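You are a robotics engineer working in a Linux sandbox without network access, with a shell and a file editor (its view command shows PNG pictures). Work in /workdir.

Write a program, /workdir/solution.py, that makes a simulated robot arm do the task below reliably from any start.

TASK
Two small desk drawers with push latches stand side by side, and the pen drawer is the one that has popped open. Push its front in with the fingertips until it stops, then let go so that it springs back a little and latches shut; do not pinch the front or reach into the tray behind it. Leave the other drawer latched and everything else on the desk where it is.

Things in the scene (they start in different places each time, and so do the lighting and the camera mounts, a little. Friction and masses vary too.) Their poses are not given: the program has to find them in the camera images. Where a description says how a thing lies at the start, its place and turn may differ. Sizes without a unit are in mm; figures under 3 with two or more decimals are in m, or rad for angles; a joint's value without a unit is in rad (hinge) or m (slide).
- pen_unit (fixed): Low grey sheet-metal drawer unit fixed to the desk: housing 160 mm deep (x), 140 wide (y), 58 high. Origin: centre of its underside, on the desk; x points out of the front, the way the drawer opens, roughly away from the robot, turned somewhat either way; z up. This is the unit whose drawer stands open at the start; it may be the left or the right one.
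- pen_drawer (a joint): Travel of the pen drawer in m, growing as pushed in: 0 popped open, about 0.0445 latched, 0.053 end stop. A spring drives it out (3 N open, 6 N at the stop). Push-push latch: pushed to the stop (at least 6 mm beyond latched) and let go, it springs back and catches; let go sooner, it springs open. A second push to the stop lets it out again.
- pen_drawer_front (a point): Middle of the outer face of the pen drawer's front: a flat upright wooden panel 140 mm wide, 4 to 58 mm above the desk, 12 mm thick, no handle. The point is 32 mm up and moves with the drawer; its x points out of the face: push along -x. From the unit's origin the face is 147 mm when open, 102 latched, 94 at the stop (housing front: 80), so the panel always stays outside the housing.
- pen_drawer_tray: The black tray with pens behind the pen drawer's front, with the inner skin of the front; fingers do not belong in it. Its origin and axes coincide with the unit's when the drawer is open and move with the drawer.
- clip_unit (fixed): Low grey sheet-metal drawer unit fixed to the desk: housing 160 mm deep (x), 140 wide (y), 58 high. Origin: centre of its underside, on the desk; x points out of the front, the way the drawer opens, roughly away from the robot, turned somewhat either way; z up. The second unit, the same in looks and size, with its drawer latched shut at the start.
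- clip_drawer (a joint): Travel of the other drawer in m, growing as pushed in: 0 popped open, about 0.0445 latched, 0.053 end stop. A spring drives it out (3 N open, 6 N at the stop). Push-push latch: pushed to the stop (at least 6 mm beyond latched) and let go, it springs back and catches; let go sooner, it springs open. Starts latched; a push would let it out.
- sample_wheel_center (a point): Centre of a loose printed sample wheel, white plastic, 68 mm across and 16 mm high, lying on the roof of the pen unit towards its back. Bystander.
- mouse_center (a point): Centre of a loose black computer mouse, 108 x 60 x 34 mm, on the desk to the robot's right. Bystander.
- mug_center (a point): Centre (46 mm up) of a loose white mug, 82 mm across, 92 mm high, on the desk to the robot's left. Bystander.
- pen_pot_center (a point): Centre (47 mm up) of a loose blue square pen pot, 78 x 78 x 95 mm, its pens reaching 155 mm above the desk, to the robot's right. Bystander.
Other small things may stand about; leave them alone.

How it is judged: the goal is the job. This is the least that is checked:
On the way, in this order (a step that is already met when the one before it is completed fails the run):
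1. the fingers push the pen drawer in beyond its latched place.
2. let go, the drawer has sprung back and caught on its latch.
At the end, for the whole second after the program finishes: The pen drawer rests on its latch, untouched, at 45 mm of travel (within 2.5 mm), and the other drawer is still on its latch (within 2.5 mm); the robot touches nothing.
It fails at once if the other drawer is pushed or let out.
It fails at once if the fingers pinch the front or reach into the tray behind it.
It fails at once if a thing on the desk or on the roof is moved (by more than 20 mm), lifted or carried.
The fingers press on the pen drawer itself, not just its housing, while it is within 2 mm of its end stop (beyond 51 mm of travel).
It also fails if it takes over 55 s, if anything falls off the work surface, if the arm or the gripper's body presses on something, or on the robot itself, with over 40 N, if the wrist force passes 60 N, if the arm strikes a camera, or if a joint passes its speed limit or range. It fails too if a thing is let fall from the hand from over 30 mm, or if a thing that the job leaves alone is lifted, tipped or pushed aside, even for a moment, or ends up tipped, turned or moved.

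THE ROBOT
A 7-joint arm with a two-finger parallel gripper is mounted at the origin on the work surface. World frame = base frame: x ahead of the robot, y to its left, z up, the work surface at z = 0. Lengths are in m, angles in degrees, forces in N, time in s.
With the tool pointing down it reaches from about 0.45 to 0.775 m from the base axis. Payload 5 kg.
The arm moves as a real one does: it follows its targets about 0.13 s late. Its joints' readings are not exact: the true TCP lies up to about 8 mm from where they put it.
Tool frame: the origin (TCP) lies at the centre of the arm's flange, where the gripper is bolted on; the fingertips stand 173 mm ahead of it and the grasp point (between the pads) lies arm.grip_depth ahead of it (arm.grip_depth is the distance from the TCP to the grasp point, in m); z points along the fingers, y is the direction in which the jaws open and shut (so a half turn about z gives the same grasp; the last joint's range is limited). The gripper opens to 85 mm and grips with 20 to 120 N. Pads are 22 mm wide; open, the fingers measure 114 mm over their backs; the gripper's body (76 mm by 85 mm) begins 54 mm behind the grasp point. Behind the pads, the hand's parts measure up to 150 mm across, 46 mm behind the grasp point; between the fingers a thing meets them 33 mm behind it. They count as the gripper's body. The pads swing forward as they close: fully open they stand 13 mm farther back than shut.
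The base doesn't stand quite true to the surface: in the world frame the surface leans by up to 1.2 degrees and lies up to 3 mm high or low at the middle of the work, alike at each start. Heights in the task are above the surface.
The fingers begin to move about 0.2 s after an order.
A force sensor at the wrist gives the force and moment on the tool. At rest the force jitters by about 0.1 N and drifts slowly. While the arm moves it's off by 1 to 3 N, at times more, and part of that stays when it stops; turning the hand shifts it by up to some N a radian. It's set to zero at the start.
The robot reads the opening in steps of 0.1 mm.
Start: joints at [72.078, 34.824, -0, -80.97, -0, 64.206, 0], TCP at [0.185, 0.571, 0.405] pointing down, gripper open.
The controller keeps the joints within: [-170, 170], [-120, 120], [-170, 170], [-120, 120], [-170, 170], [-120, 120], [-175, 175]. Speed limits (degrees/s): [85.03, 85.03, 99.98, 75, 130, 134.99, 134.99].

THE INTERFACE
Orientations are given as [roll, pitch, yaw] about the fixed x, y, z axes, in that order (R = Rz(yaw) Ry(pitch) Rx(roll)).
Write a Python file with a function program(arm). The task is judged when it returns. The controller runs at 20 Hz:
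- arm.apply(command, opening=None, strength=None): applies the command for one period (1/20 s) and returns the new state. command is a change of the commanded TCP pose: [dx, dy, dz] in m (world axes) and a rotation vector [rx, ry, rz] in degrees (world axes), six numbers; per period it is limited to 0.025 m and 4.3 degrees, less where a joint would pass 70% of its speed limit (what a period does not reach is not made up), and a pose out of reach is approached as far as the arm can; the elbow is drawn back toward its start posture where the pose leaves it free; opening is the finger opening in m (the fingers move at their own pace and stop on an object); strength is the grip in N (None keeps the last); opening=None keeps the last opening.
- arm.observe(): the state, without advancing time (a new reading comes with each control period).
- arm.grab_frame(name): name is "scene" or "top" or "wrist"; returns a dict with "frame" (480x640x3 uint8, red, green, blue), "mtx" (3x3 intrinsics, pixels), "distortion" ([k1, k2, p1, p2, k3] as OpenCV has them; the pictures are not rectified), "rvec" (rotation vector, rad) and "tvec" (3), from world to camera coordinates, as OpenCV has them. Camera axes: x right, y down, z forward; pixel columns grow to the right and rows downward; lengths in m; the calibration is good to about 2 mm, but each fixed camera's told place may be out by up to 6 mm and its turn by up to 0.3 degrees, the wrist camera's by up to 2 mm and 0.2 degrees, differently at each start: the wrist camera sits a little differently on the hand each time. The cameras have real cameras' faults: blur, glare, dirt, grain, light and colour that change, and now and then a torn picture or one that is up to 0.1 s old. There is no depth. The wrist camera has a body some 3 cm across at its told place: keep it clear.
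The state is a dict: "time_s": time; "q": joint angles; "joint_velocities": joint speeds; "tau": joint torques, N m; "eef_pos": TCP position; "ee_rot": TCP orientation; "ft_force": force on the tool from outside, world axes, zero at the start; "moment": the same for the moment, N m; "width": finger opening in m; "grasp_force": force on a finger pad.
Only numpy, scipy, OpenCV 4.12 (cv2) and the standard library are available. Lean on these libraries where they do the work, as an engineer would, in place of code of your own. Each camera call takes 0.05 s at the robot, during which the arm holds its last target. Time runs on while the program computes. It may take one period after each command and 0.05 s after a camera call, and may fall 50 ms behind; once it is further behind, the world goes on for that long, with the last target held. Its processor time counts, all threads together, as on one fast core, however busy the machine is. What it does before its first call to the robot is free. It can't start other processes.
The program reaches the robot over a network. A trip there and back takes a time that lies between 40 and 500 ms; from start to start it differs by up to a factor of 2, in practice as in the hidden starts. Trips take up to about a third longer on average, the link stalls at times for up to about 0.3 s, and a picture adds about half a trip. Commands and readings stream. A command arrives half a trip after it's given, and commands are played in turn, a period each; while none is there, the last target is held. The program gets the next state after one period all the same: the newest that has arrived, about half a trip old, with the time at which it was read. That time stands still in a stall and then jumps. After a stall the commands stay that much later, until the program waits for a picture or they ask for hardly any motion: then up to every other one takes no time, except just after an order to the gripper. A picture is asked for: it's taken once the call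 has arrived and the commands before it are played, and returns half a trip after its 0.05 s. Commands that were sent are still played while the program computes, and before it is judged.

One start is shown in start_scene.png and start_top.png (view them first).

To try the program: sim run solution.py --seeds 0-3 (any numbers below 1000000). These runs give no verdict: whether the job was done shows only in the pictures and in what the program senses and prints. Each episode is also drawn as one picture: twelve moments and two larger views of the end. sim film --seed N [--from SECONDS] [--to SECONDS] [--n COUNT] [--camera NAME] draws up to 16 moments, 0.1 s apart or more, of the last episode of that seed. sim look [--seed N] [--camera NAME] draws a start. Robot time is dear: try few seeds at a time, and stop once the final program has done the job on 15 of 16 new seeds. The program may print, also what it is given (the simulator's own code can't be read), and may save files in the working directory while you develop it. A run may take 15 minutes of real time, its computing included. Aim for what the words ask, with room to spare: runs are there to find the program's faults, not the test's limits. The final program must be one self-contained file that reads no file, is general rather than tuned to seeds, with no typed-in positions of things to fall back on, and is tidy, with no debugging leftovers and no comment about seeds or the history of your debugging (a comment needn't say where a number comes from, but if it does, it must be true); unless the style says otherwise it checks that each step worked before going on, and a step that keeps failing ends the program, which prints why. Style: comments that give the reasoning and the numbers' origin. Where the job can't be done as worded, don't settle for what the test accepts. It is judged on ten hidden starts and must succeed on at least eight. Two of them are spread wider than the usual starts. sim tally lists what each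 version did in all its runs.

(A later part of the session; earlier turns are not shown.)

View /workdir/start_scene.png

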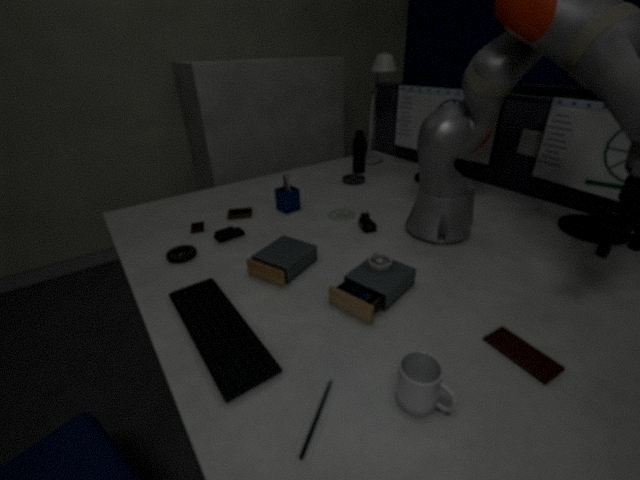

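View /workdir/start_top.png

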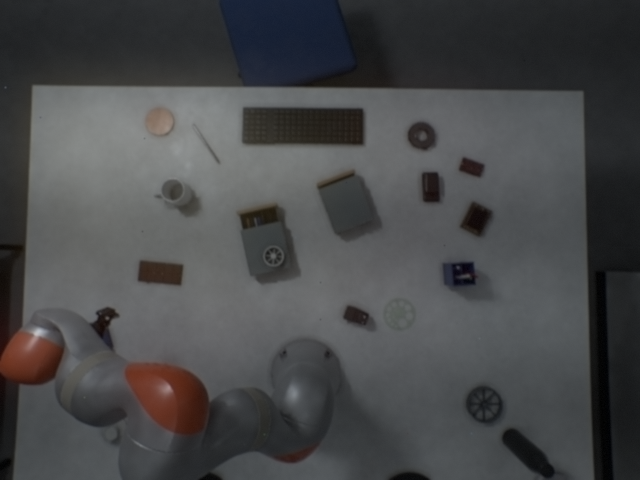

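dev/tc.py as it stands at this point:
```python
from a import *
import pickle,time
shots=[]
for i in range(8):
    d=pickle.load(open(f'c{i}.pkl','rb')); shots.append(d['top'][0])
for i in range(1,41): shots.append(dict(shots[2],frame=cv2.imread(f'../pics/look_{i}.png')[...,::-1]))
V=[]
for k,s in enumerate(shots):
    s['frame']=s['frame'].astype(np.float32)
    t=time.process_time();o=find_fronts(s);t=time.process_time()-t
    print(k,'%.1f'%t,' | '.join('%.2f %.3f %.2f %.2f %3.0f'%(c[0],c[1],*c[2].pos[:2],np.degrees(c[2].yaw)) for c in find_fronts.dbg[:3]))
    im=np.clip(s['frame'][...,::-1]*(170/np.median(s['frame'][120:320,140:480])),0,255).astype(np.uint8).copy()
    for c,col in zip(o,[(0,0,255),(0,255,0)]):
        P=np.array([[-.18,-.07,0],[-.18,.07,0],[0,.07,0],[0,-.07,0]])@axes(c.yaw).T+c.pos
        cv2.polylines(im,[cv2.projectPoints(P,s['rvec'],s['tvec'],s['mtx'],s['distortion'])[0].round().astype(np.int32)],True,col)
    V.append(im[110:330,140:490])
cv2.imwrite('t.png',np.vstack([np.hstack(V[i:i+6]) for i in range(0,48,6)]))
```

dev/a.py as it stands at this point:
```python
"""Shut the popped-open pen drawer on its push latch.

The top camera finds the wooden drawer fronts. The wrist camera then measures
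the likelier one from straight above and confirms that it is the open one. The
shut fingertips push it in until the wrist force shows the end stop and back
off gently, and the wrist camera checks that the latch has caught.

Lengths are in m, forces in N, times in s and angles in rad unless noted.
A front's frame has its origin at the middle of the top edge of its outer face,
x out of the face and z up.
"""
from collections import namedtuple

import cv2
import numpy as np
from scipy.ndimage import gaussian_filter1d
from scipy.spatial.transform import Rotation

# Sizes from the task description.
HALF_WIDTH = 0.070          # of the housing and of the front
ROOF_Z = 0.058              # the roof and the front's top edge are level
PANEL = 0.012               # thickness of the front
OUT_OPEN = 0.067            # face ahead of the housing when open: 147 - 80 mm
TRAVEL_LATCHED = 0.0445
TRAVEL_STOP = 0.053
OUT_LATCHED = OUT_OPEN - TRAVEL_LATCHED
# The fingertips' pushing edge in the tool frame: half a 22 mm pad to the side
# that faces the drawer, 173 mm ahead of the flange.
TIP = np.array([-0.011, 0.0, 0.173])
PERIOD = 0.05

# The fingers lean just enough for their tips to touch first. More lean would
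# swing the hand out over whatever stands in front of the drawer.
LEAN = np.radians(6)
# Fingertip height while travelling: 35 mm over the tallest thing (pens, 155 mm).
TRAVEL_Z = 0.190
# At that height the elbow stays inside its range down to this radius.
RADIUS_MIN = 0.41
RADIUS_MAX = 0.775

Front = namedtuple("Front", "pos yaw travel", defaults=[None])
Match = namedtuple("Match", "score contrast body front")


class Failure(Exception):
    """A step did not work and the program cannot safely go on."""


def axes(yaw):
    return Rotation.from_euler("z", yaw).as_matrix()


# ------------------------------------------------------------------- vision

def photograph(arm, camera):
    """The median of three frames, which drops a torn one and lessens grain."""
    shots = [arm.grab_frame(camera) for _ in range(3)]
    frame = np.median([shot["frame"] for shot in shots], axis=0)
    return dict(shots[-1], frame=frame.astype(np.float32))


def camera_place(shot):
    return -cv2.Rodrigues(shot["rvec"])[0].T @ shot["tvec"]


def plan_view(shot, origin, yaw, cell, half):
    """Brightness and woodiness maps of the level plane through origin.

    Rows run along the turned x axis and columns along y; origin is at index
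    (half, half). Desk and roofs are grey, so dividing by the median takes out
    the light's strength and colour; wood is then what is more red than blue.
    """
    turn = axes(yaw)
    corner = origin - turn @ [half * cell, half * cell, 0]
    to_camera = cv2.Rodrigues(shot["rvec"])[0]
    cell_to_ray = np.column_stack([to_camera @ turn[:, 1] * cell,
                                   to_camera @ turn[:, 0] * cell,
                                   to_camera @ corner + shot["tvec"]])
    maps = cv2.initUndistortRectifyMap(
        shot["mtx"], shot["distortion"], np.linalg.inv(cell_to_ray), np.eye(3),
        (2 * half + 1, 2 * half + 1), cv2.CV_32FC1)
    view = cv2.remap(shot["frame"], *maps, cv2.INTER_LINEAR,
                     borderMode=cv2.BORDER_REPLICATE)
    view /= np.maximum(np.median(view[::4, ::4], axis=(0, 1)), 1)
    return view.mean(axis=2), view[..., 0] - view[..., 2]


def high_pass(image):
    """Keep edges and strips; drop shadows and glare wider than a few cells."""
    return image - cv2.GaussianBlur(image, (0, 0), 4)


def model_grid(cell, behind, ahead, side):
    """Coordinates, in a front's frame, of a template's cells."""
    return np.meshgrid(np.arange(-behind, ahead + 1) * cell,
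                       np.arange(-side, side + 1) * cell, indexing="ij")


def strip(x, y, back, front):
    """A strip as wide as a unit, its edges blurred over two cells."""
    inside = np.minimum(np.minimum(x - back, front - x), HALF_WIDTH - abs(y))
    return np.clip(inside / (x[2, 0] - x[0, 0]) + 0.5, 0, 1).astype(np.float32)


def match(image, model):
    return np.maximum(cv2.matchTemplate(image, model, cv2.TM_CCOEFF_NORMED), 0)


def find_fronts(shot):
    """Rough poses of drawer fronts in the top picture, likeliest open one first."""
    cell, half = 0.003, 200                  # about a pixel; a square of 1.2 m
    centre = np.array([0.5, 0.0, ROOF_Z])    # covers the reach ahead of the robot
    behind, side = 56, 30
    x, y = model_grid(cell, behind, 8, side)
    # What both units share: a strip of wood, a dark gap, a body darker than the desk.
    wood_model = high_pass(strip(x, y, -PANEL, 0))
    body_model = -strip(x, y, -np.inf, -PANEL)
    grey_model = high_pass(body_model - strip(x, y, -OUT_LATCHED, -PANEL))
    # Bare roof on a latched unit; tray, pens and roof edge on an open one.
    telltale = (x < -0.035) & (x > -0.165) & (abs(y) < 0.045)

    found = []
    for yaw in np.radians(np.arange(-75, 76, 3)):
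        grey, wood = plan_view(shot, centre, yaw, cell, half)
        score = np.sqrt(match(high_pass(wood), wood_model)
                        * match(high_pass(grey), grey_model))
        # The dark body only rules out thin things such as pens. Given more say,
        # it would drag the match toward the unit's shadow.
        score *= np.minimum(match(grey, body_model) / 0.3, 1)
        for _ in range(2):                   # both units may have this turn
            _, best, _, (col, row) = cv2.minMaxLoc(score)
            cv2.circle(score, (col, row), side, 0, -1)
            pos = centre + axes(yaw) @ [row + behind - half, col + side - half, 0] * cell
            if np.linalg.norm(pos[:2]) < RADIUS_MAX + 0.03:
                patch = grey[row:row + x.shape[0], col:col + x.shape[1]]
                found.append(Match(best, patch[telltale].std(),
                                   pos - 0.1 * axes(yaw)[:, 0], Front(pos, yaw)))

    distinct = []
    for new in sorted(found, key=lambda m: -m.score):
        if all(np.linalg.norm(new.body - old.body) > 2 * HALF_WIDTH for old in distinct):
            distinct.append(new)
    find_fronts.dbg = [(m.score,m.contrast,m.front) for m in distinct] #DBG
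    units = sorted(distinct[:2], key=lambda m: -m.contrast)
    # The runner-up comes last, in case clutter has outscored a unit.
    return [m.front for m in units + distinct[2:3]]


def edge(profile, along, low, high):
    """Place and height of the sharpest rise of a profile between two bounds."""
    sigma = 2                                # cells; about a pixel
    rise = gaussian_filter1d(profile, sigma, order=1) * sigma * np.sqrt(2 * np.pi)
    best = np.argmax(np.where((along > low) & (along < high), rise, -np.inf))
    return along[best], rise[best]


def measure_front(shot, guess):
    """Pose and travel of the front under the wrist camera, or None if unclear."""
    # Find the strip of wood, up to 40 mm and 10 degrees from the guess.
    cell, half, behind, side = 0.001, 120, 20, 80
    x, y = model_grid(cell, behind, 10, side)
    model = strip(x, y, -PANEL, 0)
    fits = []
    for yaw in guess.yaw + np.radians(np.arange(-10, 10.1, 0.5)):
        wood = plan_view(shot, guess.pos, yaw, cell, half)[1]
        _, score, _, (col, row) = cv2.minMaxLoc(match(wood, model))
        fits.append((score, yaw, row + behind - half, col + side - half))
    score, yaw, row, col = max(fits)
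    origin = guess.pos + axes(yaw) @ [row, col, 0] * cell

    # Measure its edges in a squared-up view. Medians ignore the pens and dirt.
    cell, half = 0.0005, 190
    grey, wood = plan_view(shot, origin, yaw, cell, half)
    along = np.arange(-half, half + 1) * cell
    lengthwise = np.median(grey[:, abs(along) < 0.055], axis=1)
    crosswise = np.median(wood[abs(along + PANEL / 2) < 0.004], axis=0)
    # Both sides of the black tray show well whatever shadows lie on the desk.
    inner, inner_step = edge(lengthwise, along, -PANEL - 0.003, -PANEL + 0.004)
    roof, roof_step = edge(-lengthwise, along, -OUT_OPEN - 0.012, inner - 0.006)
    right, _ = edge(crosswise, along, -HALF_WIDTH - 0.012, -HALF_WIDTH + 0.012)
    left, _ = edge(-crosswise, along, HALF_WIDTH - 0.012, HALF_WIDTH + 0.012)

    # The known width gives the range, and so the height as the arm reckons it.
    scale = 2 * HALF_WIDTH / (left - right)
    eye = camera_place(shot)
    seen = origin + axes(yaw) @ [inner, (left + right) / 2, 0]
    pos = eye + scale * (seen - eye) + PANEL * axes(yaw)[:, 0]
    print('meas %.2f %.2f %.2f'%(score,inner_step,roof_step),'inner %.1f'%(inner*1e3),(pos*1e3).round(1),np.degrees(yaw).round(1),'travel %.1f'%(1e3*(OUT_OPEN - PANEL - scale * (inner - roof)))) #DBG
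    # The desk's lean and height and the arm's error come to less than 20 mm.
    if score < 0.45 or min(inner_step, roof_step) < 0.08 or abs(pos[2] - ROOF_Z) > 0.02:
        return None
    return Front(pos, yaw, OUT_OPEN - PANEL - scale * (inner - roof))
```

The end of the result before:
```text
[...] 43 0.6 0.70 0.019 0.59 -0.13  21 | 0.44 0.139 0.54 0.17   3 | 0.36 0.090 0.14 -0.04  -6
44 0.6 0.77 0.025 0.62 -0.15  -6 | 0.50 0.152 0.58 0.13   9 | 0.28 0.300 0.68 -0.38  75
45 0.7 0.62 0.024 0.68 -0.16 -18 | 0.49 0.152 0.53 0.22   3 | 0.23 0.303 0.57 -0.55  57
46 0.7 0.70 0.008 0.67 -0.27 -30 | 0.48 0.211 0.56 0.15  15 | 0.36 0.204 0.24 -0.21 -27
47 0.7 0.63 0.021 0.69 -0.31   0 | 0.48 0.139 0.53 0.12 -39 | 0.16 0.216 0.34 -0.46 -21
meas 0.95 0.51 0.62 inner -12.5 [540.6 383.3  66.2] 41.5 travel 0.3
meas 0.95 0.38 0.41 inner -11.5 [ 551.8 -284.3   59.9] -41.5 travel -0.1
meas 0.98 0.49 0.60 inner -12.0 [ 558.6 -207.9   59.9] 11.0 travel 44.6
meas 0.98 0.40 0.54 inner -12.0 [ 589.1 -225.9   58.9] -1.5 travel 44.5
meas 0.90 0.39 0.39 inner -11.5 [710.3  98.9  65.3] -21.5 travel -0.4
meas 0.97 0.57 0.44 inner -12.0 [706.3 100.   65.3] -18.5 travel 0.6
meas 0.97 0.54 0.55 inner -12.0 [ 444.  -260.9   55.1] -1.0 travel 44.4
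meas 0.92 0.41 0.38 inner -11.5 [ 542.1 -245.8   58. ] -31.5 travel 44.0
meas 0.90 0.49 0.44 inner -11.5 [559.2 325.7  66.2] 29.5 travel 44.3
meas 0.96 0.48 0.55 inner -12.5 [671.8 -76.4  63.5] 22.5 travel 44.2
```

```bash
cd /workdir/dev; python3 - <<'E'
s=open('a.py').read()
s=s.replace('''    # What both units share: a strip of wood, a dark gap, a body darker than the desk.
''','''    # A unit is a strip of wood, a short or long black gap, and a grey body.
''').replace('''    grey_model = high_pass(body_model - strip(x, y, -OUT_LATCHED, -PANEL))
''','''    grey_models = [high_pass(body_model - strip(x, y, -out, -PANEL))
                   for out in (OUT_LATCHED, OUT_OPEN)]
''').replace('''        score = np.sqrt(match(high_pass(wood), wood_model)
                        * match(high_pass(grey), grey_model))
''','''        edges = high_pass(grey)
        score = np.sqrt(match(high_pass(wood), wood_model)
                        * np.maximum(*(match(edges, model) for model in grey_models)))
''').replace('''            if np.linalg.norm(pos[:2]) < RADIUS_MAX + 0.03:''','''            if RADIUS_MIN - 0.06 < np.linalg.norm(pos[:2]) < RADIUS_MAX + 0.02:''').replace("The runner-up comes","Two runners-up come").replace("distinct[2:3]","distinct[2:4]")
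open('a.py','w').write(s)
E
python3 tc.py | awk '{print $1,$3,$4,"|",$9,$10,"|",$15,$17,$18}' | paste - - -
cat > p.py <<'E'

def rest_force(arm):
    """The wrist force with the arm at rest, its jitter averaged out."""
    return np.mean([state["ft_force"] for state in hold(arm, 0.2)], axis=0)


def feel(arm, direction, distance, speed, lead, tare, limit):
    """Go straight for a distance or until resisted; say whether it was resisted.

    Readings come late, so a plain force guard would overrun. The target is kept
    within `lead` of the last reported position, which bounds the overrun
    however slow the link is or however long it stalls.
    """
    state = arm.observe()
    start, sent, waited = np.array(state["eef_pos"]), 0.0, 0.0
    while (tare - state["ft_force"]) @ direction < limit:
        gone = (state["eef_pos"] - start) @ direction
        LOG.append((state['time_s'],sent*1e3,gone*1e3,(tare - state["ft_force"]) @ direction,state['ft_force'][2]-tare[2],state['grasp_force'])) #DBG
        if gone > distance - 0.0005:
            return False
        step = np.clip(min(gone + lead, distance) - sent, 0, speed * PERIOD)
        waited = 0.0 if step > 0.1 * speed * PERIOD else waited + PERIOD
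        if waited > 3:           # far longer than any trip plus stall
            raise Failure("the arm does not follow its commands")
        sent += step
        state = arm.apply(np.r_[step * direction, 0, 0, 0])
    return True


# --------------------------------------------------------------------- task

def inspect(arm, guess, camera):
    """Measure a front from above; None if there is none to be seen."""
    # If the first view is unclear, a step aside moves glare and lens dirt off it.
    for aside in (0.0, 0.045):
        hover(arm, guess._replace(pos=guess.pos + aside * axes(guess.yaw)[:, 1]), camera)
        front = measure_front(photograph(arm, "wrist"), guess)
        if front is not None:
            return front
    return None


def locate_open_front(arm, camera):
    for guess in find_fronts(photograph(arm, "top")):
        front = inspect(arm, guess, camera)
        if front is not None and front.travel < TRAVEL_LATCHED / 2:
            return front
    raise Failure("no open drawer was found")


def push_and_release(arm, front):
    """Push the front to its end stop, once, let go and lift clear."""
    out, _, up = axes(front.yaw).T
    turn = hand_turn(front.yaw)
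    ready = front.pos + STANDOFF * out + CLEARANCE * up - turn.apply(TIP)
    if arm.observe()["width"] > 0.003:
        raise Failure("the fingers did not shut")
    move(arm, ready, turn, speed=0.25)

    if feel(arm, -up, CLEARANCE + PUSH_DEPTH, 0.04, 0.010, rest_force(arm), BUMP_FORCE):
        settle(arm)
        move(arm, ready, turn)
        raise Failure("the fingers met something on their way down to the front")
    settle(arm)
    tare = rest_force(arm)

    to_stop = STANDOFF + TRAVEL_STOP - front.travel
    stopped = (feel(arm, -out, to_stop - STOP_WINDOW, 0.03, 0.010, tare, STOP_FORCE)
               or feel(arm, -out, 2 * STOP_WINDOW, 0.005, CREEP_LEAD, tare, STOP_FORCE))
    pos, _ = pose_of(settle(arm))
    error = (ready - pos) @ out - to_stop
    print(f"pushed with {(rest_force(arm) - tare) @ out:.1f} N, "
          f"{error * 1000:+.1f} mm from the expected stop")

    # Back off slowly, so that the drawer follows the fingers onto its latch.
    move(arm, pos + BACK_OFF * out, turn, speed=0.025)
    print('free',rest_force(arm)-tare) #DBG
    if (rest_force(arm) - tare) @ out > FOLLOW_FORCE:
        # It is still pressing: see it all the way out rather than let it snap.
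        move(arm, ready - (CLEARANCE + PUSH_DEPTH) * up, turn, speed=0.06)
    move(arm, pose_of(arm.observe())[0] + (2 * CLEARANCE + PUSH_DEPTH) * up, turn, speed=0.15)
    if not stopped:
        raise Failure("no end stop was felt where it should be")


def shut_pen_drawer(arm):
    camera = camera_offset(arm)
    # Shut fingers make one blunt tip that cannot pinch the front.
    arm.apply(np.zeros(6), opening=0.0, strength=20)
    front = locate_open_front(arm, camera)
    for _ in range(2):
        push_and_release(arm, front)
        # Look from midway, so that the front is found whether open or latched.
        shift = (TRAVEL_LATCHED - front.travel) * axes(front.yaw)[:, 0]
        front = inspect(arm, front._replace(pos=front.pos - shift), camera)
        if front is None:
            raise Failure("the drawer was pushed but cannot be seen to check it")
        print(f"drawer travel {front.travel * 1000:.1f} mm")
        if front.travel > TRAVEL_LATCHED / 2:
            return
    raise Failure("the latch does not catch")

LOG=[] #DBG
def program(arm):
    try:
        shut_pen_drawer(arm)
        print("done: the pen drawer is latched")
    except Failure as failure:
        print(f"stopped: {failure}")
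    n='dev/log_%d.npy'%(1e5*arm.observe()['eef_pos'][0]);np.save(n,LOG);print(n) #DBG
E
cat > k.txt <<'E'

STANDOFF = 0.012
CLEARANCE = 0.015
PUSH_DEPTH = 0.022
STOP_WINDOW = 0.008
CREEP_LEAD = 0.0008
BUMP_FORCE = 6.0
STOP_FORCE = 13.0
FOLLOW_FORCE = 2.5
BACK_OFF = 0.022
E
sed -i '/^RADIUS_MAX/r k.txt' a.py; cd ..; cat dev/a.py dev/m.py dev/p.py > try.py; sim run try.py --seeds 0,1,122,126
```

```text
0 0.69 0.011 | 0.55 0.240 | 0.17 0.45 -0.38	1 0.70 0.019 | 0.60 0.195 | 0.21 0.55 -0.54	2 0.69 0.029 | 0.43 0.060 | 0.30 0.65 -0.38
3 0.73 0.048 | 0.61 0.171 | 0.37 0.62 -0.36	4 0.65 0.018 | 0.57 0.156 | 0.39 0.64 -0.35	5 0.67 0.015 | 0.59 0.161 | 0.14 0.41 -0.42
6 0.70 0.013 | 0.62 0.168 | 0.33 0.58 -0.54	7 0.65 0.009 | 0.55 0.181 | 0.21 0.56 0.46	8 0.56 0.027 | 0.48 0.167 | 0.17 0.43 -0.48
9 0.57 0.007 | 0.56 0.237 | 0.22 0.39 -0.59	10 0.69 0.024 | 0.58 0.167 | 0.33 0.63 -0.33	11 0.57 0.017 | 0.53 0.235 | 0.19 0.61 -0.41
12 0.64 0.010 | 0.56 0.183 | 0.17 0.65 0.42	13 0.63 0.013 | 0.61 0.148 | 0.24 0.55 -0.56	14 0.51 0.056 | 0.49 0.240 | 0.13 0.42 -0.45
15 0.68 0.006 | 0.53 0.165 | 0.35 0.65 -0.36	16 0.70 0.022 | 0.58 0.145 | 0.37 0.58 -0.42	17 0.64 0.021 | 0.51 0.225 | 0.24 0.40 -0.45
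18 0.60 0.008 | 0.43 0.141 | 0.18 0.54 -0.55	19 0.51 0.008 | 0.47 0.207 | 0.29 0.38 0.48	20 0.70 0.023 | 0.53 0.161 | 0.23 0.56 -0.54
21 0.67 0.005 | 0.56 0.217 | 0.16 0.73 0.24	22 0.59 0.021 | 0.49 0.182 | 0.22 0.55 -0.55	23 0.65 0.085 | 0.58 0.054 | 0.24 0.58 -0.54
24 0.70 0.012 | 0.57 0.126 | 0.23 0.58 -0.53	25 0.62 0.023 | 0.54 0.203 | 0.45 0.61 -0.39	26 0.54 0.165 | 0.50 0.027 | 0.16 0.30 -0.19
27 0.63 0.015 | 0.61 0.164 | 0.33 0.65 -0.45	28 0.69 0.024 | 0.61 0.178 | 0.33 0.64 -0.36	29 0.70 0.014 | 0.56 0.164 | 0.32 0.62 -0.35
30 0.67 0.011 | 0.50 0.110 | 0.22 0.57 -0.54	31 0.64 0.025 | 0.49 0.104 | 0.37 0.62 -0.40	32 0.65 0.011 | 0.58 0.194 | 0.23 0.42 -0.51
33 0.63 0.012 | 0.50 0.187 | 0.28 0.65 -0.43	34 0.72 0.023 | 0.52 0.186 | 0.26 0.57 -0.53	35 0.75 0.021 | 0.58 0.129 | 0.25 0.53 -0.53
36 0.62 0.021 | 0.55 0.244 | 0.42 0.65 -0.40	37 0.62 0.271 | 0.42 0.059 | 0.35 0.74 0.27	38 0.59 0.027 | 0.53 0.222 | 0.27 0.73 0.27
39 0.68 0.006 | 0.57 0.224 | 0.26 0.67 -0.40	40 0.50 0.024 | 0.46 0.183 | 0.31 0.56 -0.41	41 0.70 0.010 | 0.54 0.220 | 0.45 0.60 -0.43
42 0.66 0.015 | 0.58 0.174 | 0.27 0.43 -0.44	43 0.70 0.019 | 0.50 0.147 | 0.18 0.37 -0.53	44 0.77 0.025 | 0.56 0.159 | 0.32 0.68 -0.38
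45 0.62 0.024 | 0.54 0.157 | 0.27 0.57 -0.55	46 0.70 0.008 | 0.54 0.211 | 0.20 0.61 0.41	47 0.63 0.021 | 0.51 0.144 | 0.17 0.37 -0.38
seed 0: ran (26.86 s, 1.02 s of it while the program computed)
  peaks (forces smoothed over 0.04 s; joint_speed as a share of its limit): {'wrist_N': 20.73, 'joint_speed': 0.55}
  printed:
    move 5.6583 [-0.00879945  0.04954598 -0.00742081] 0.0067328739157918515
    meas 0.97 0.52 0.52 inner -12.0 [572.2  99.   64.4] -6.0 travel 0.4
    move 8.4333 [-0.02731423  0.04378516  0.00820418] 0.0035228726973743807
    pushed with 17.0 N, +1.3 mm from the expected stop
    move 21.2 [-0.82849168  0.24779886 -0.13329513] 0.22715978591579486
    free [-0.06510245  0.02887971  0.14351841]
    move 22.95 [-0.00591703 -0.00112876 -0.01098945] 0.000729128506230066
    move 24.0583 [ 0.33176189 -0.02265555 -0.17354076] 0.01090259621511892
    meas 0.97 0.53 0.61 inner -11.5 [527.7 103.6  62.6] -6.0 travel 44.4
    drawer travel 44.4 mm
    done: the pen drawer is latched
    dev/log_45672.npy
seed 1: ran (27.59 s, 1.01 s of it while the program computed)
  peaks (forces smoothed over 0.04 s; joint_speed as a share of its limit): {'wrist_N': 19.52, 'joint_speed': 0.53}
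  printed:
    move 6.1667 [0.01955541 0.05340814 0.00299855] 0.005715633525917562
    meas 0.90 0.50 0.43 inner -12.5 [ 577.9 -219.4   60.8] 17.0 travel 0.6
    move 9.1167 [-0.00484784  0.04869398 -0.01677158] 0.00701303757850768
    pushed with 16.5 N, +1.5 mm from the expected stop
    move 22.1583 [-0.85766226 -0.46098162 -0.11612404] 0.200762963090827
    free [-0.23516754  0.24704509  0.27005377]
    move 23.7833 [-0.01899261 -0.00996868 -0.02819344] 0.002207988590122582
    move 25.0333 [ 0.05380378 -0.00681482 -0.01272708] 0.0018436505259167302
    meas 0.90 0.54 0.46 inner -12.0 [ 535.  -232.8   59.9] 17.0 travel 45.0
    drawer travel 45.0 mm
    done: the pen drawer is latched
    dev/log_46105.npy
seed 122: ran (27.85 s, 1.02 s of it while the program computed)
  peaks (forces smoothed over 0.04 s; joint_speed as a share of its limit): {'wrist_N': 20.74, 'joint_speed': 0.64}
  printed:
    move 6.2 [-0.01343618  0.06371015 -0.00229882] 0.006984241648880064
    meas 0.88 0.39 0.38 inner -12.0 [710.5  99.   65.3] -21.5 travel -0.4
    move 9.1167 [-0.0200117   0.05458717  0.01470043] 0.00625921205670321
    pushed with 18.0 N, +1.5 mm from the expected stop
    move 22.3667 [-0.6544678   0.54926705 -0.03022489] 0.20609697953785572
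    free [ 0.09049567  0.43201111 -0.12599374]
    move 24.0083 [-0.00537004 -0.00748505 -0.02297086] 0.00221257715090226
    move 25.2833 [ 0.03366653 -0.00972852 -0.00450889] 0.002574018764077791
    meas 0.89 0.42 0.42 inner -11.0 [668.4 114.8  64.4] -21.5 travel 44.5
    drawer travel 44.5 mm
    done: the pen drawer is latched
    dev/log_60586.npy
seed 126: stopped at 8.50 s: the arm or the gripper's body pressed on something with over 40 N (gripper body on mug_c8) (8.5 s, 0.92 s of it while the program computed)
  peaks (forces smoothed over 0.04 s; joint_speed as a share of its limit): {'wrist_N': 42.4, 'joint_speed': 0.52}
  printed:
    move 4.2833 [-0.0423076   0.06324499 -0.00703778] 0.0055562026276745865
    meas 0.96 0.47 0.54 inner -12.0 [557.3 409.4  68. ] 45.0 travel 0.2
    move 7.2833 [-0.00991223 -0.02815817  0.00798346] 0.0016152429265366196
seed 0 drawn, picture: /workdir/pics/film_18_0.png
seed 1 drawn, picture: /workdir/pics/film_18_1.png
seed 122 drawn, picture: /workdir/pics/film_18_122.png
seed 126 drawn, picture: /workdir/pics/film_18_126.png
4 run
```

View /workdir/pics/film_18_126.png

```bash
cd /workdir; python3 -c "
import numpy as np
np.set_printoptions(suppress=True,precision=2)
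l=np.load('dev/log_45672.npy');print(l[:-30:5]);print(l[-30:])"; sim film --seed 126 --from 4 --to 8.5 --n 6 --camera wrist;  sim film --seed 126 --from 7 --to 8.5 --n 4 --camera scene
```

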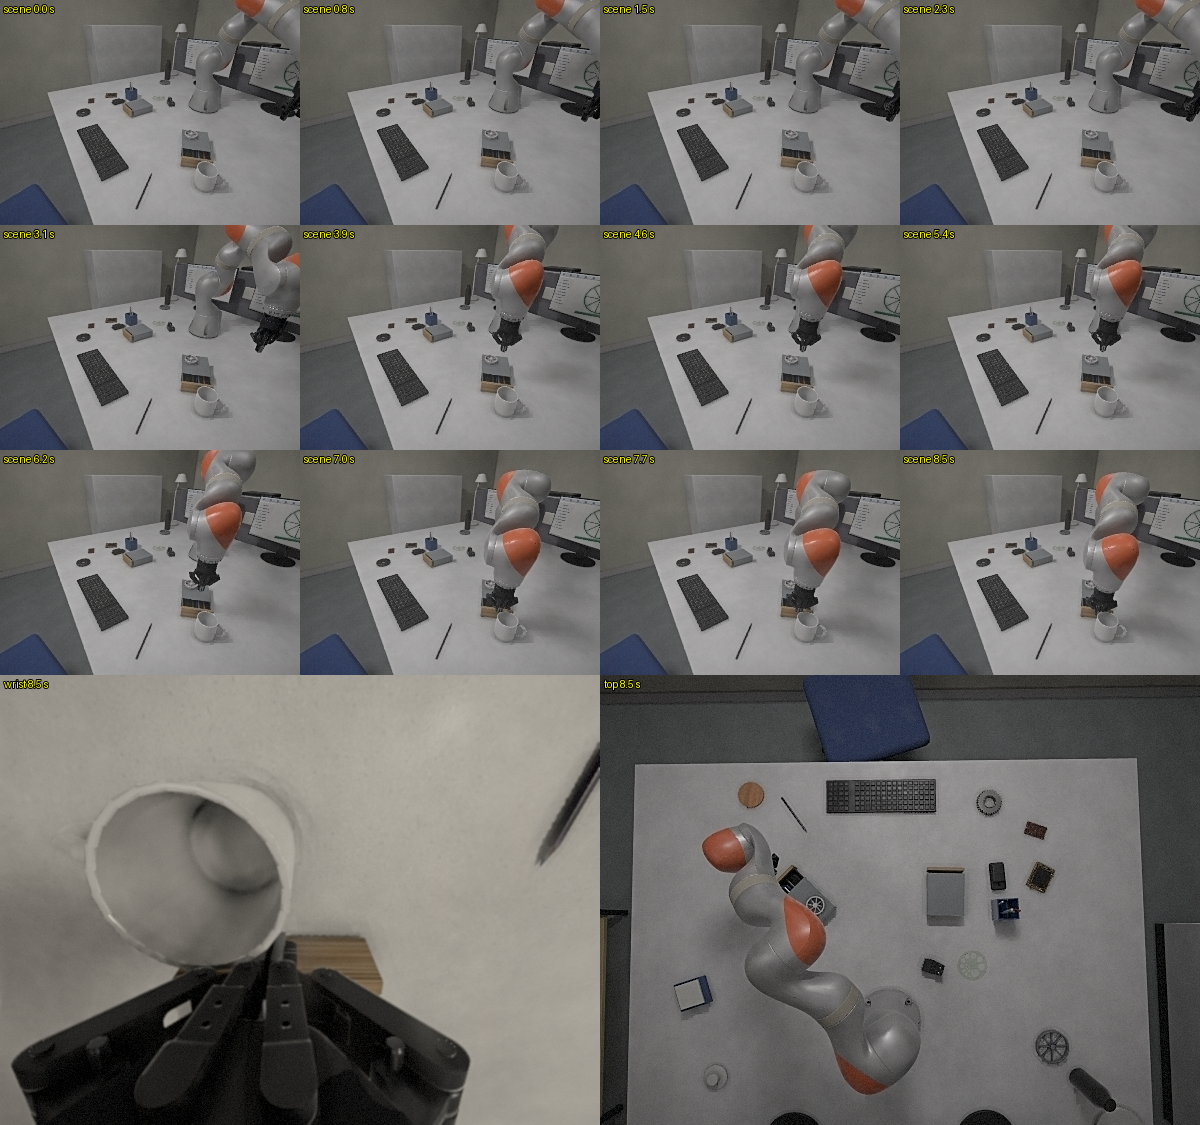

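```text
[[ 8.63  0.    0.   -0.14 -0.14  0.  ]
 [ 8.9  10.    0.01  0.08  0.08  0.  ]
 [ 9.15 14.16  6.32 -0.08 -0.08  0.  ]
 [ 9.38 20.65 11.36 -0.12 -0.12  0.  ]
 [ 9.65 27.1  18.64 -0.04 -0.04  0.  ]
 [ 9.89 32.7  23.78  0.38  0.38  0.  ]
 [10.15 37.   30.55 -0.09 -0.09  0.  ]
 [10.4  37.   36.25 -0.35 -0.35  0.  ]
 [11.45  4.5   0.   -0.13 -0.08  0.  ]
 [11.71 11.52  2.71  0.47  0.22  0.  ]
 [11.94 17.34  9.01  0.64 -0.09  0.  ]
 [12.18 24.25 14.63  3.81 -2.49  1.86]
 [12.45 30.33 21.65  3.98 -4.36  2.09]
 [12.71 36.48 27.81  4.99 -5.38  2.29]
 [12.96 42.49 34.13  5.55 -5.28  2.51]
 [13.2  49.19 40.2   5.52 -5.89  2.67]
 [13.46 55.28 46.6   5.51 -6.19  2.87]
 [13.69 56.63 52.3   6.59 -6.49  3.02]
 [13.96 56.63 56.2   5.38 -6.12  2.95]
 [14.15  0.94  0.17  5.71 -6.35  2.94]
 [14.41  1.21  0.74  6.02 -6.58  2.98]
 [14.65  1.93  1.24  6.09 -6.82  2.98]
 [14.91  2.66  1.95  6.16 -7.12  3.  ]
 [15.15  3.18  2.5   5.91 -7.35  3.08]
 [15.41  3.81  3.11  6.44 -6.96  3.1 ]
 [15.63  4.43  3.69  6.74 -7.41  3.11]
 [15.91  4.98  4.34  6.4  -7.3   3.14]
 [16.15  5.58  4.9   6.52 -7.4   3.15]
 [16.39  6.21  5.49  6.32 -7.14  3.17]
 [16.64  6.75  6.08  6.45 -7.16  3.18]]
[[ 16.76   7.01   6.32   6.38  -7.49   3.16]
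 [ 16.8    7.12   6.4    6.71  -7.41   3.17]
 [ 16.86   7.2    6.54   6.63  -7.46   3.17]
 [ 16.91   7.34   6.66   6.9   -7.16   3.17]
 [ 16.93   7.46   6.71   6.89  -7.23   3.17]
 [ 16.98   7.51   6.83   6.94  -7.18   3.17]
 [ 17.02   7.63   6.94   6.59  -7.34   3.17]
 [ 17.1    7.74   7.12   6.83  -6.92   3.17]
 [ 17.15   7.92   7.23   6.44  -7.16   3.17]
 [ 17.2    8.03   7.35   6.77  -7.12   3.18]
 [ 17.25   8.15   7.46   6.22  -7.29   3.17]
 [ 17.31   8.26   7.58   6.45  -7.46   3.18]
 [ 17.36   8.38   7.67   6.54  -7.38   3.18]
 [ 17.4    8.47   7.77   6.49  -7.33   3.18]
 [ 17.44   8.57   7.87   6.65  -7.62   3.19]
 [ 17.51   8.67   8.05   6.7   -7.72   3.19]
 [ 17.54   8.85   8.13   6.67  -7.25   3.19]
 [ 17.61   8.93   8.28   6.34  -7.74   3.2 ]
 [ 17.66   9.08   8.41   6.34  -7.85   3.2 ]
 [ 17.69   9.21   8.48   6.41  -7.56   3.2 ]
 [ 17.73   9.28   8.54   6.2   -7.73   3.2 ]
 [ 17.79   9.34   8.68   6.36  -7.62   3.21]
 [ 17.86   9.48   8.84   6.49  -7.89   3.21]
 [ 17.91   9.64   8.92   7.63  -8.27   3.84]
 [ 17.94   9.72   8.97   8.37  -8.32   4.15]
 [ 17.98   9.77   9.04   9.06  -8.77   4.52]
 [ 18.05   9.84   9.13  10.25  -8.96   4.99]
 [ 18.09   9.93   9.18  10.56  -9.11   5.25]
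 [ 18.16   9.98   9.26  11.9   -9.76   5.81]
 [ 18.2   10.06   9.32  12.59 -10.32   6.19]]
picture: /workdir/pics/part_0_126.png
picture: /workdir/pics/part_1_126.png
```

```bash
cd /workdir; mkdir -p dev/L; for s in $(seq 200 359); do p=$(sim look --seed $s --camera top | awk '{print $2}'); mv $p dev/L/$s.png; done; cd dev; cat > sv.py <<'E'
from a import *
import pickle
b=pickle.load(open('c2.pkl','rb'))['top'][0];V=[];P=[]
for k in range(200,360):
    s=dict(b,frame=cv2.imread(f'L/{k}.png')[...,::-1].astype(np.float32))
    f=find_fronts(s)[0];P.append([np.linalg.norm(f.pos[:2]),*f.pos[:2],np.degrees(f.yaw)])
    g,_=plan_view(s,f.pos,f.yaw,0.0025,64)
    g=np.clip(g[::-1,::-1]*170,0,255).astype(np.uint8).copy();cv2.putText(g,str(k),(0,125),0,.4,0);V.append(g)
cv2.imwrite('t.png',np.vstack([np.hstack(V[i:i+16]) for i in range(0,160,16)]));print(np.min(P,0),np.max(P,0))
E
python3 sv.py
```

View /workdir/dev/t.png

```text
[  0.52000786   0.46629826  -0.36145348 -48.        ] [ 0.74129322  0.73351864  0.32745266 48.        ]
```

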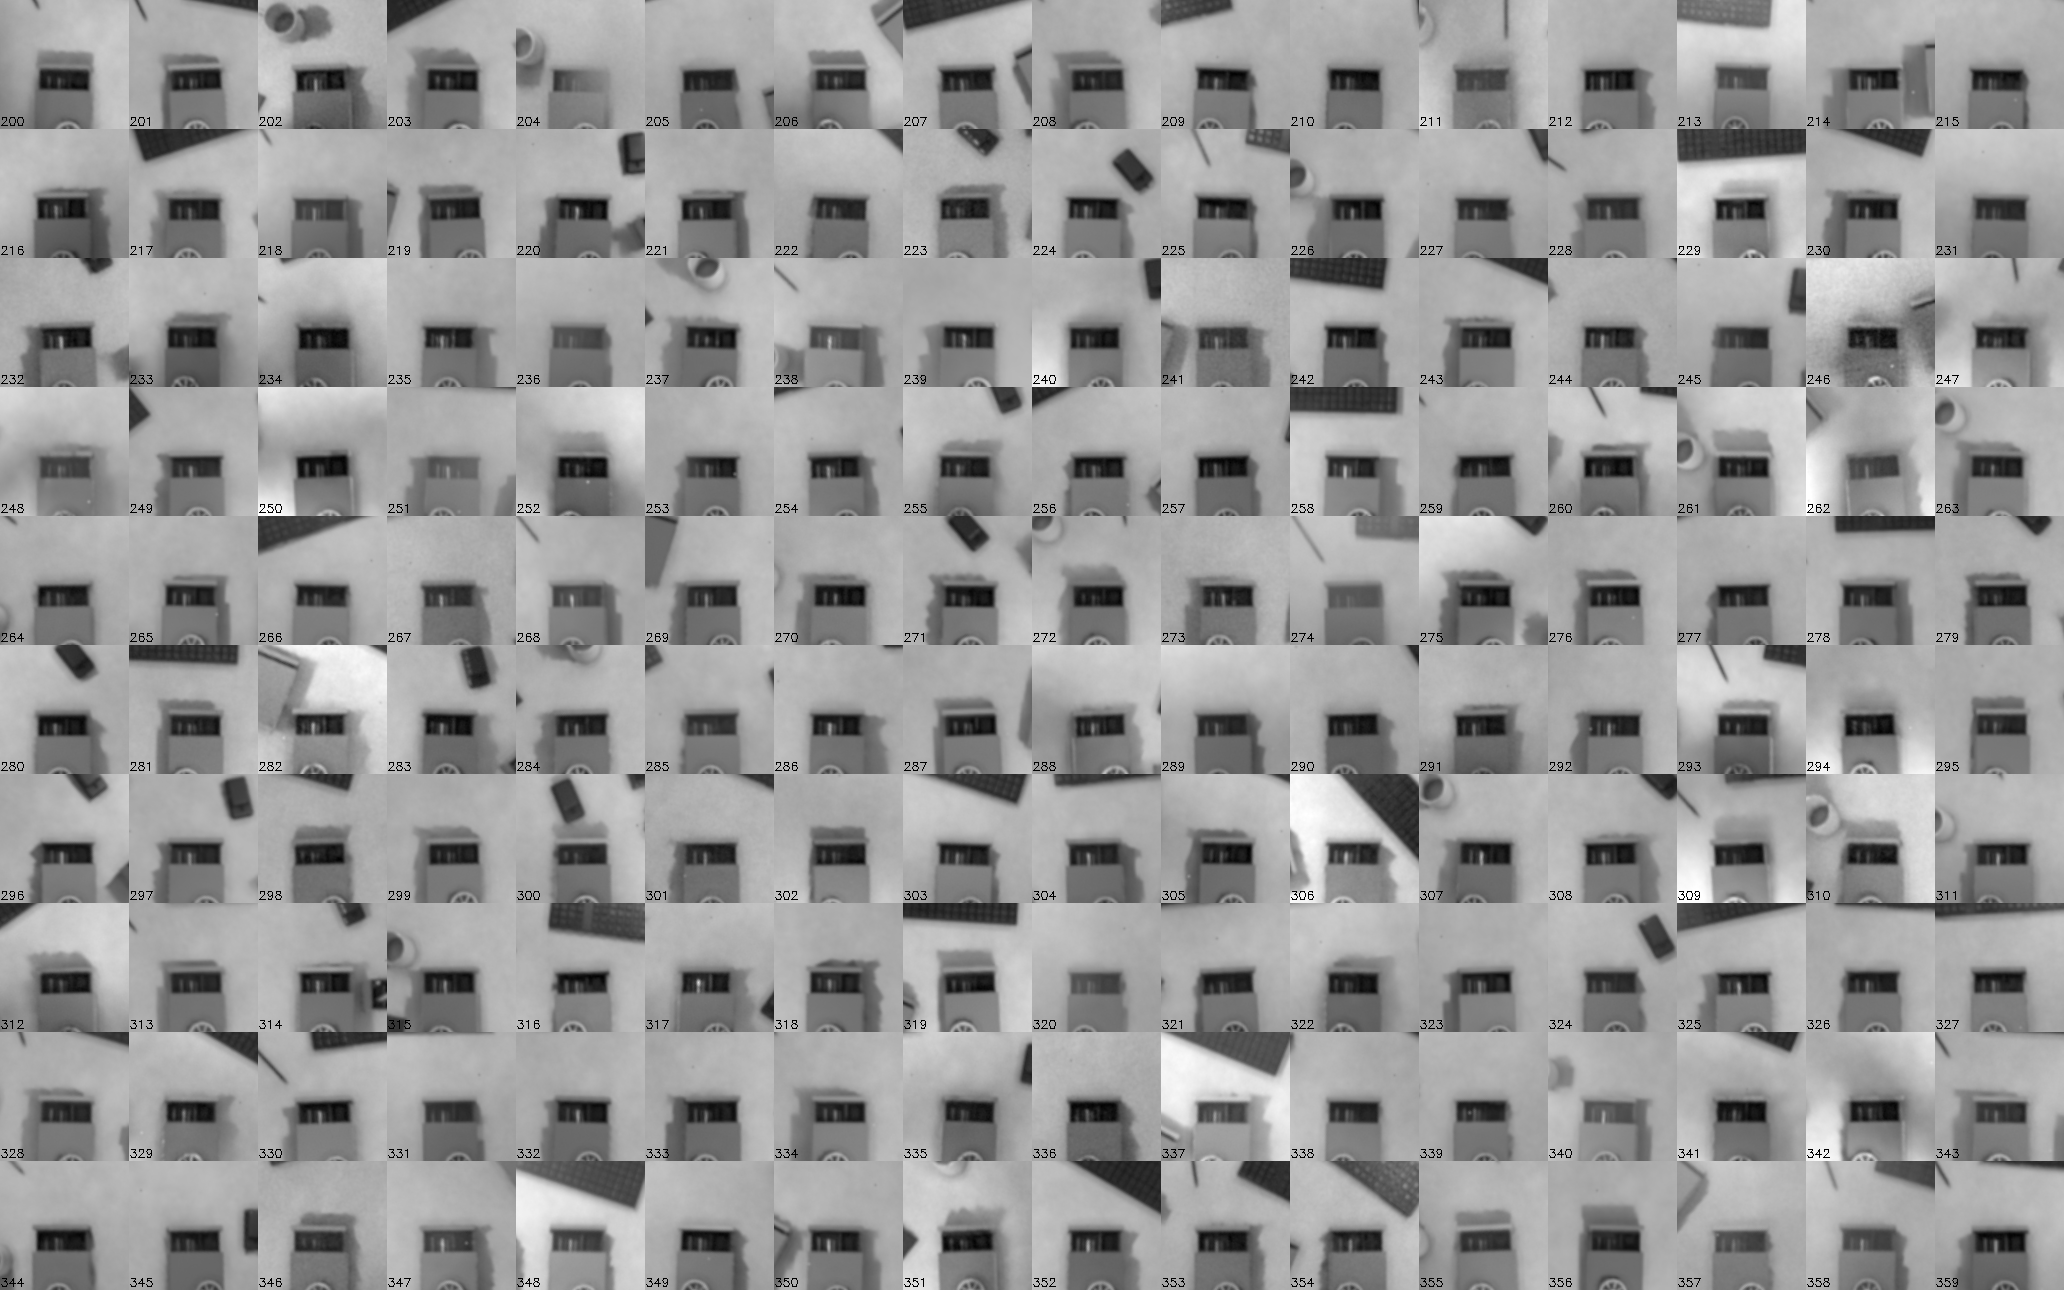

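```bash
cd /workdir; cat dev/a.py dev/m.py > cap1.py; cat >> cap1.py <<'E'
import pickle
def program(arm):
    cam=camera_offset(arm)
    f=find_fronts(photograph(arm,'top'))[0]
    arm.apply(np.zeros(6),opening=0.0,strength=40)
    hover(arm,f,cam)
    s=photograph(arm,'wrist'); n='dev/w_m_%d_%d.pkl'%(f.pos[0]*1e4,f.pos[1]*1e4)
    pickle.dump((s,tuple(f)),open(n,'wb')); print(n)
E
sim run cap1.py --seeds 126,202,204,310 | grep -E "seed|dev/"; cd dev; cat > g.py <<'E'

def find_mug(shot, front):
    """Centre of the mug's rim in the front's frame, or None if it is not near."""
    cell, half = 0.001, 150
    grey, _ = plan_view(shot, front.pos + [0, 0, MUG_Z - ROOF_Z], front.yaw, cell, half)
    slopes = np.gradient(cv2.GaussianBlur(grey, (0, 0), 1))
    # White on white is faint, so every slope over 1% per mm counts about alike.
    size = np.hypot(*slopes) + 0.01
    u, v = slopes[0] / size, slopes[1] / size
    x, y = model_grid(cell, 45, 45, 45)
    ring = abs(np.hypot(x, y) - (MUG_RADIUS - 0.002)) < 0.003
    # Doubled angles: an edge along the ring scores whichever side is brighter.
    angle = 2 * np.arctan2(y, x)
    score = (cv2.filter2D(u * u - v * v, -1, ring * np.cos(angle))
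             + cv2.filter2D(2 * u * v, -1, ring * np.sin(angle))) / ring.sum()
    _, best, _, (col, row) = cv2.minMaxLoc(score[half:])    # ahead of the face only
    print('mug %.2f'%best,row,col-half); find_mug.g=grey #DBG
    return np.array([row, col - half]) * cell if best > 0.2 else None

E
cat a.py g.py > ag.py; cat > tm.py <<'E'
from ag import *
import glob,pickle
V=[]
for n in sorted(glob.glob('w_*.pkl')):
    s,f=pickle.load(open(n,'rb'));f=measure_front(s,Front(*f));m=find_mug(s,f)
    g=np.clip(find_mug.g*170,0,255).astype(np.uint8)
    if m is not None: cv2.circle(g,(int(m[1]*1e3)+150,int(m[0]*1e3)+150),3,0,-1)
    V.append(g[::-1,::-1])
cv2.imwrite('t.png',np.vstack([np.hstack(V[:7]),np.hstack(V[7:14])]))
E
python3 tm.py
```

View /workdir/dev/t.png

```text
seed 126: ran (6.67 s, 0.77 s of it while the program computed)
    dev/w_m_5572_4009.pkl
seed 202: ran (6.12 s, 0.77 s of it while the program computed)
    dev/w_m_5136_3234.pkl
seed 204: ran (7.4 s, 0.77 s of it while the program computed)
    dev/w_m_5571_2853.pkl
seed 310: ran (7.25 s, 0.79 s of it while the program computed)
    dev/w_m_5385_3265.pkl
seed 126 drawn, picture: /workdir/pics/film_22_126.png
seed 202 drawn, picture: /workdir/pics/film_22_202.png
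seed 204 drawn, picture: /workdir/pics/film_22_204.png
seed 310 drawn, picture: /workdir/pics/film_22_310.png
meas 0.95 0.51 0.62 inner -12.5 [540.6 383.3  66.2] 41.5 travel 0.3
Traceback (most recent call last):
  File "/workdir/dev/tm.py", line 5, in <module>
    s,f=pickle.load(open(n,'rb'));f=measure_front(s,Front(*f));m=find_mug(s,f)
                                                                 ~~~~~~~~^^^^^
  File "/workdir/dev/ag.py", line 210, in find_mug
    grey, _ = plan_view(shot, front.pos + [0, 0, MUG_Z - ROOF_Z], front.yaw, cell, half)
                                                 ^^^^^
NameError: name 'MUG_Z' is not defined
```

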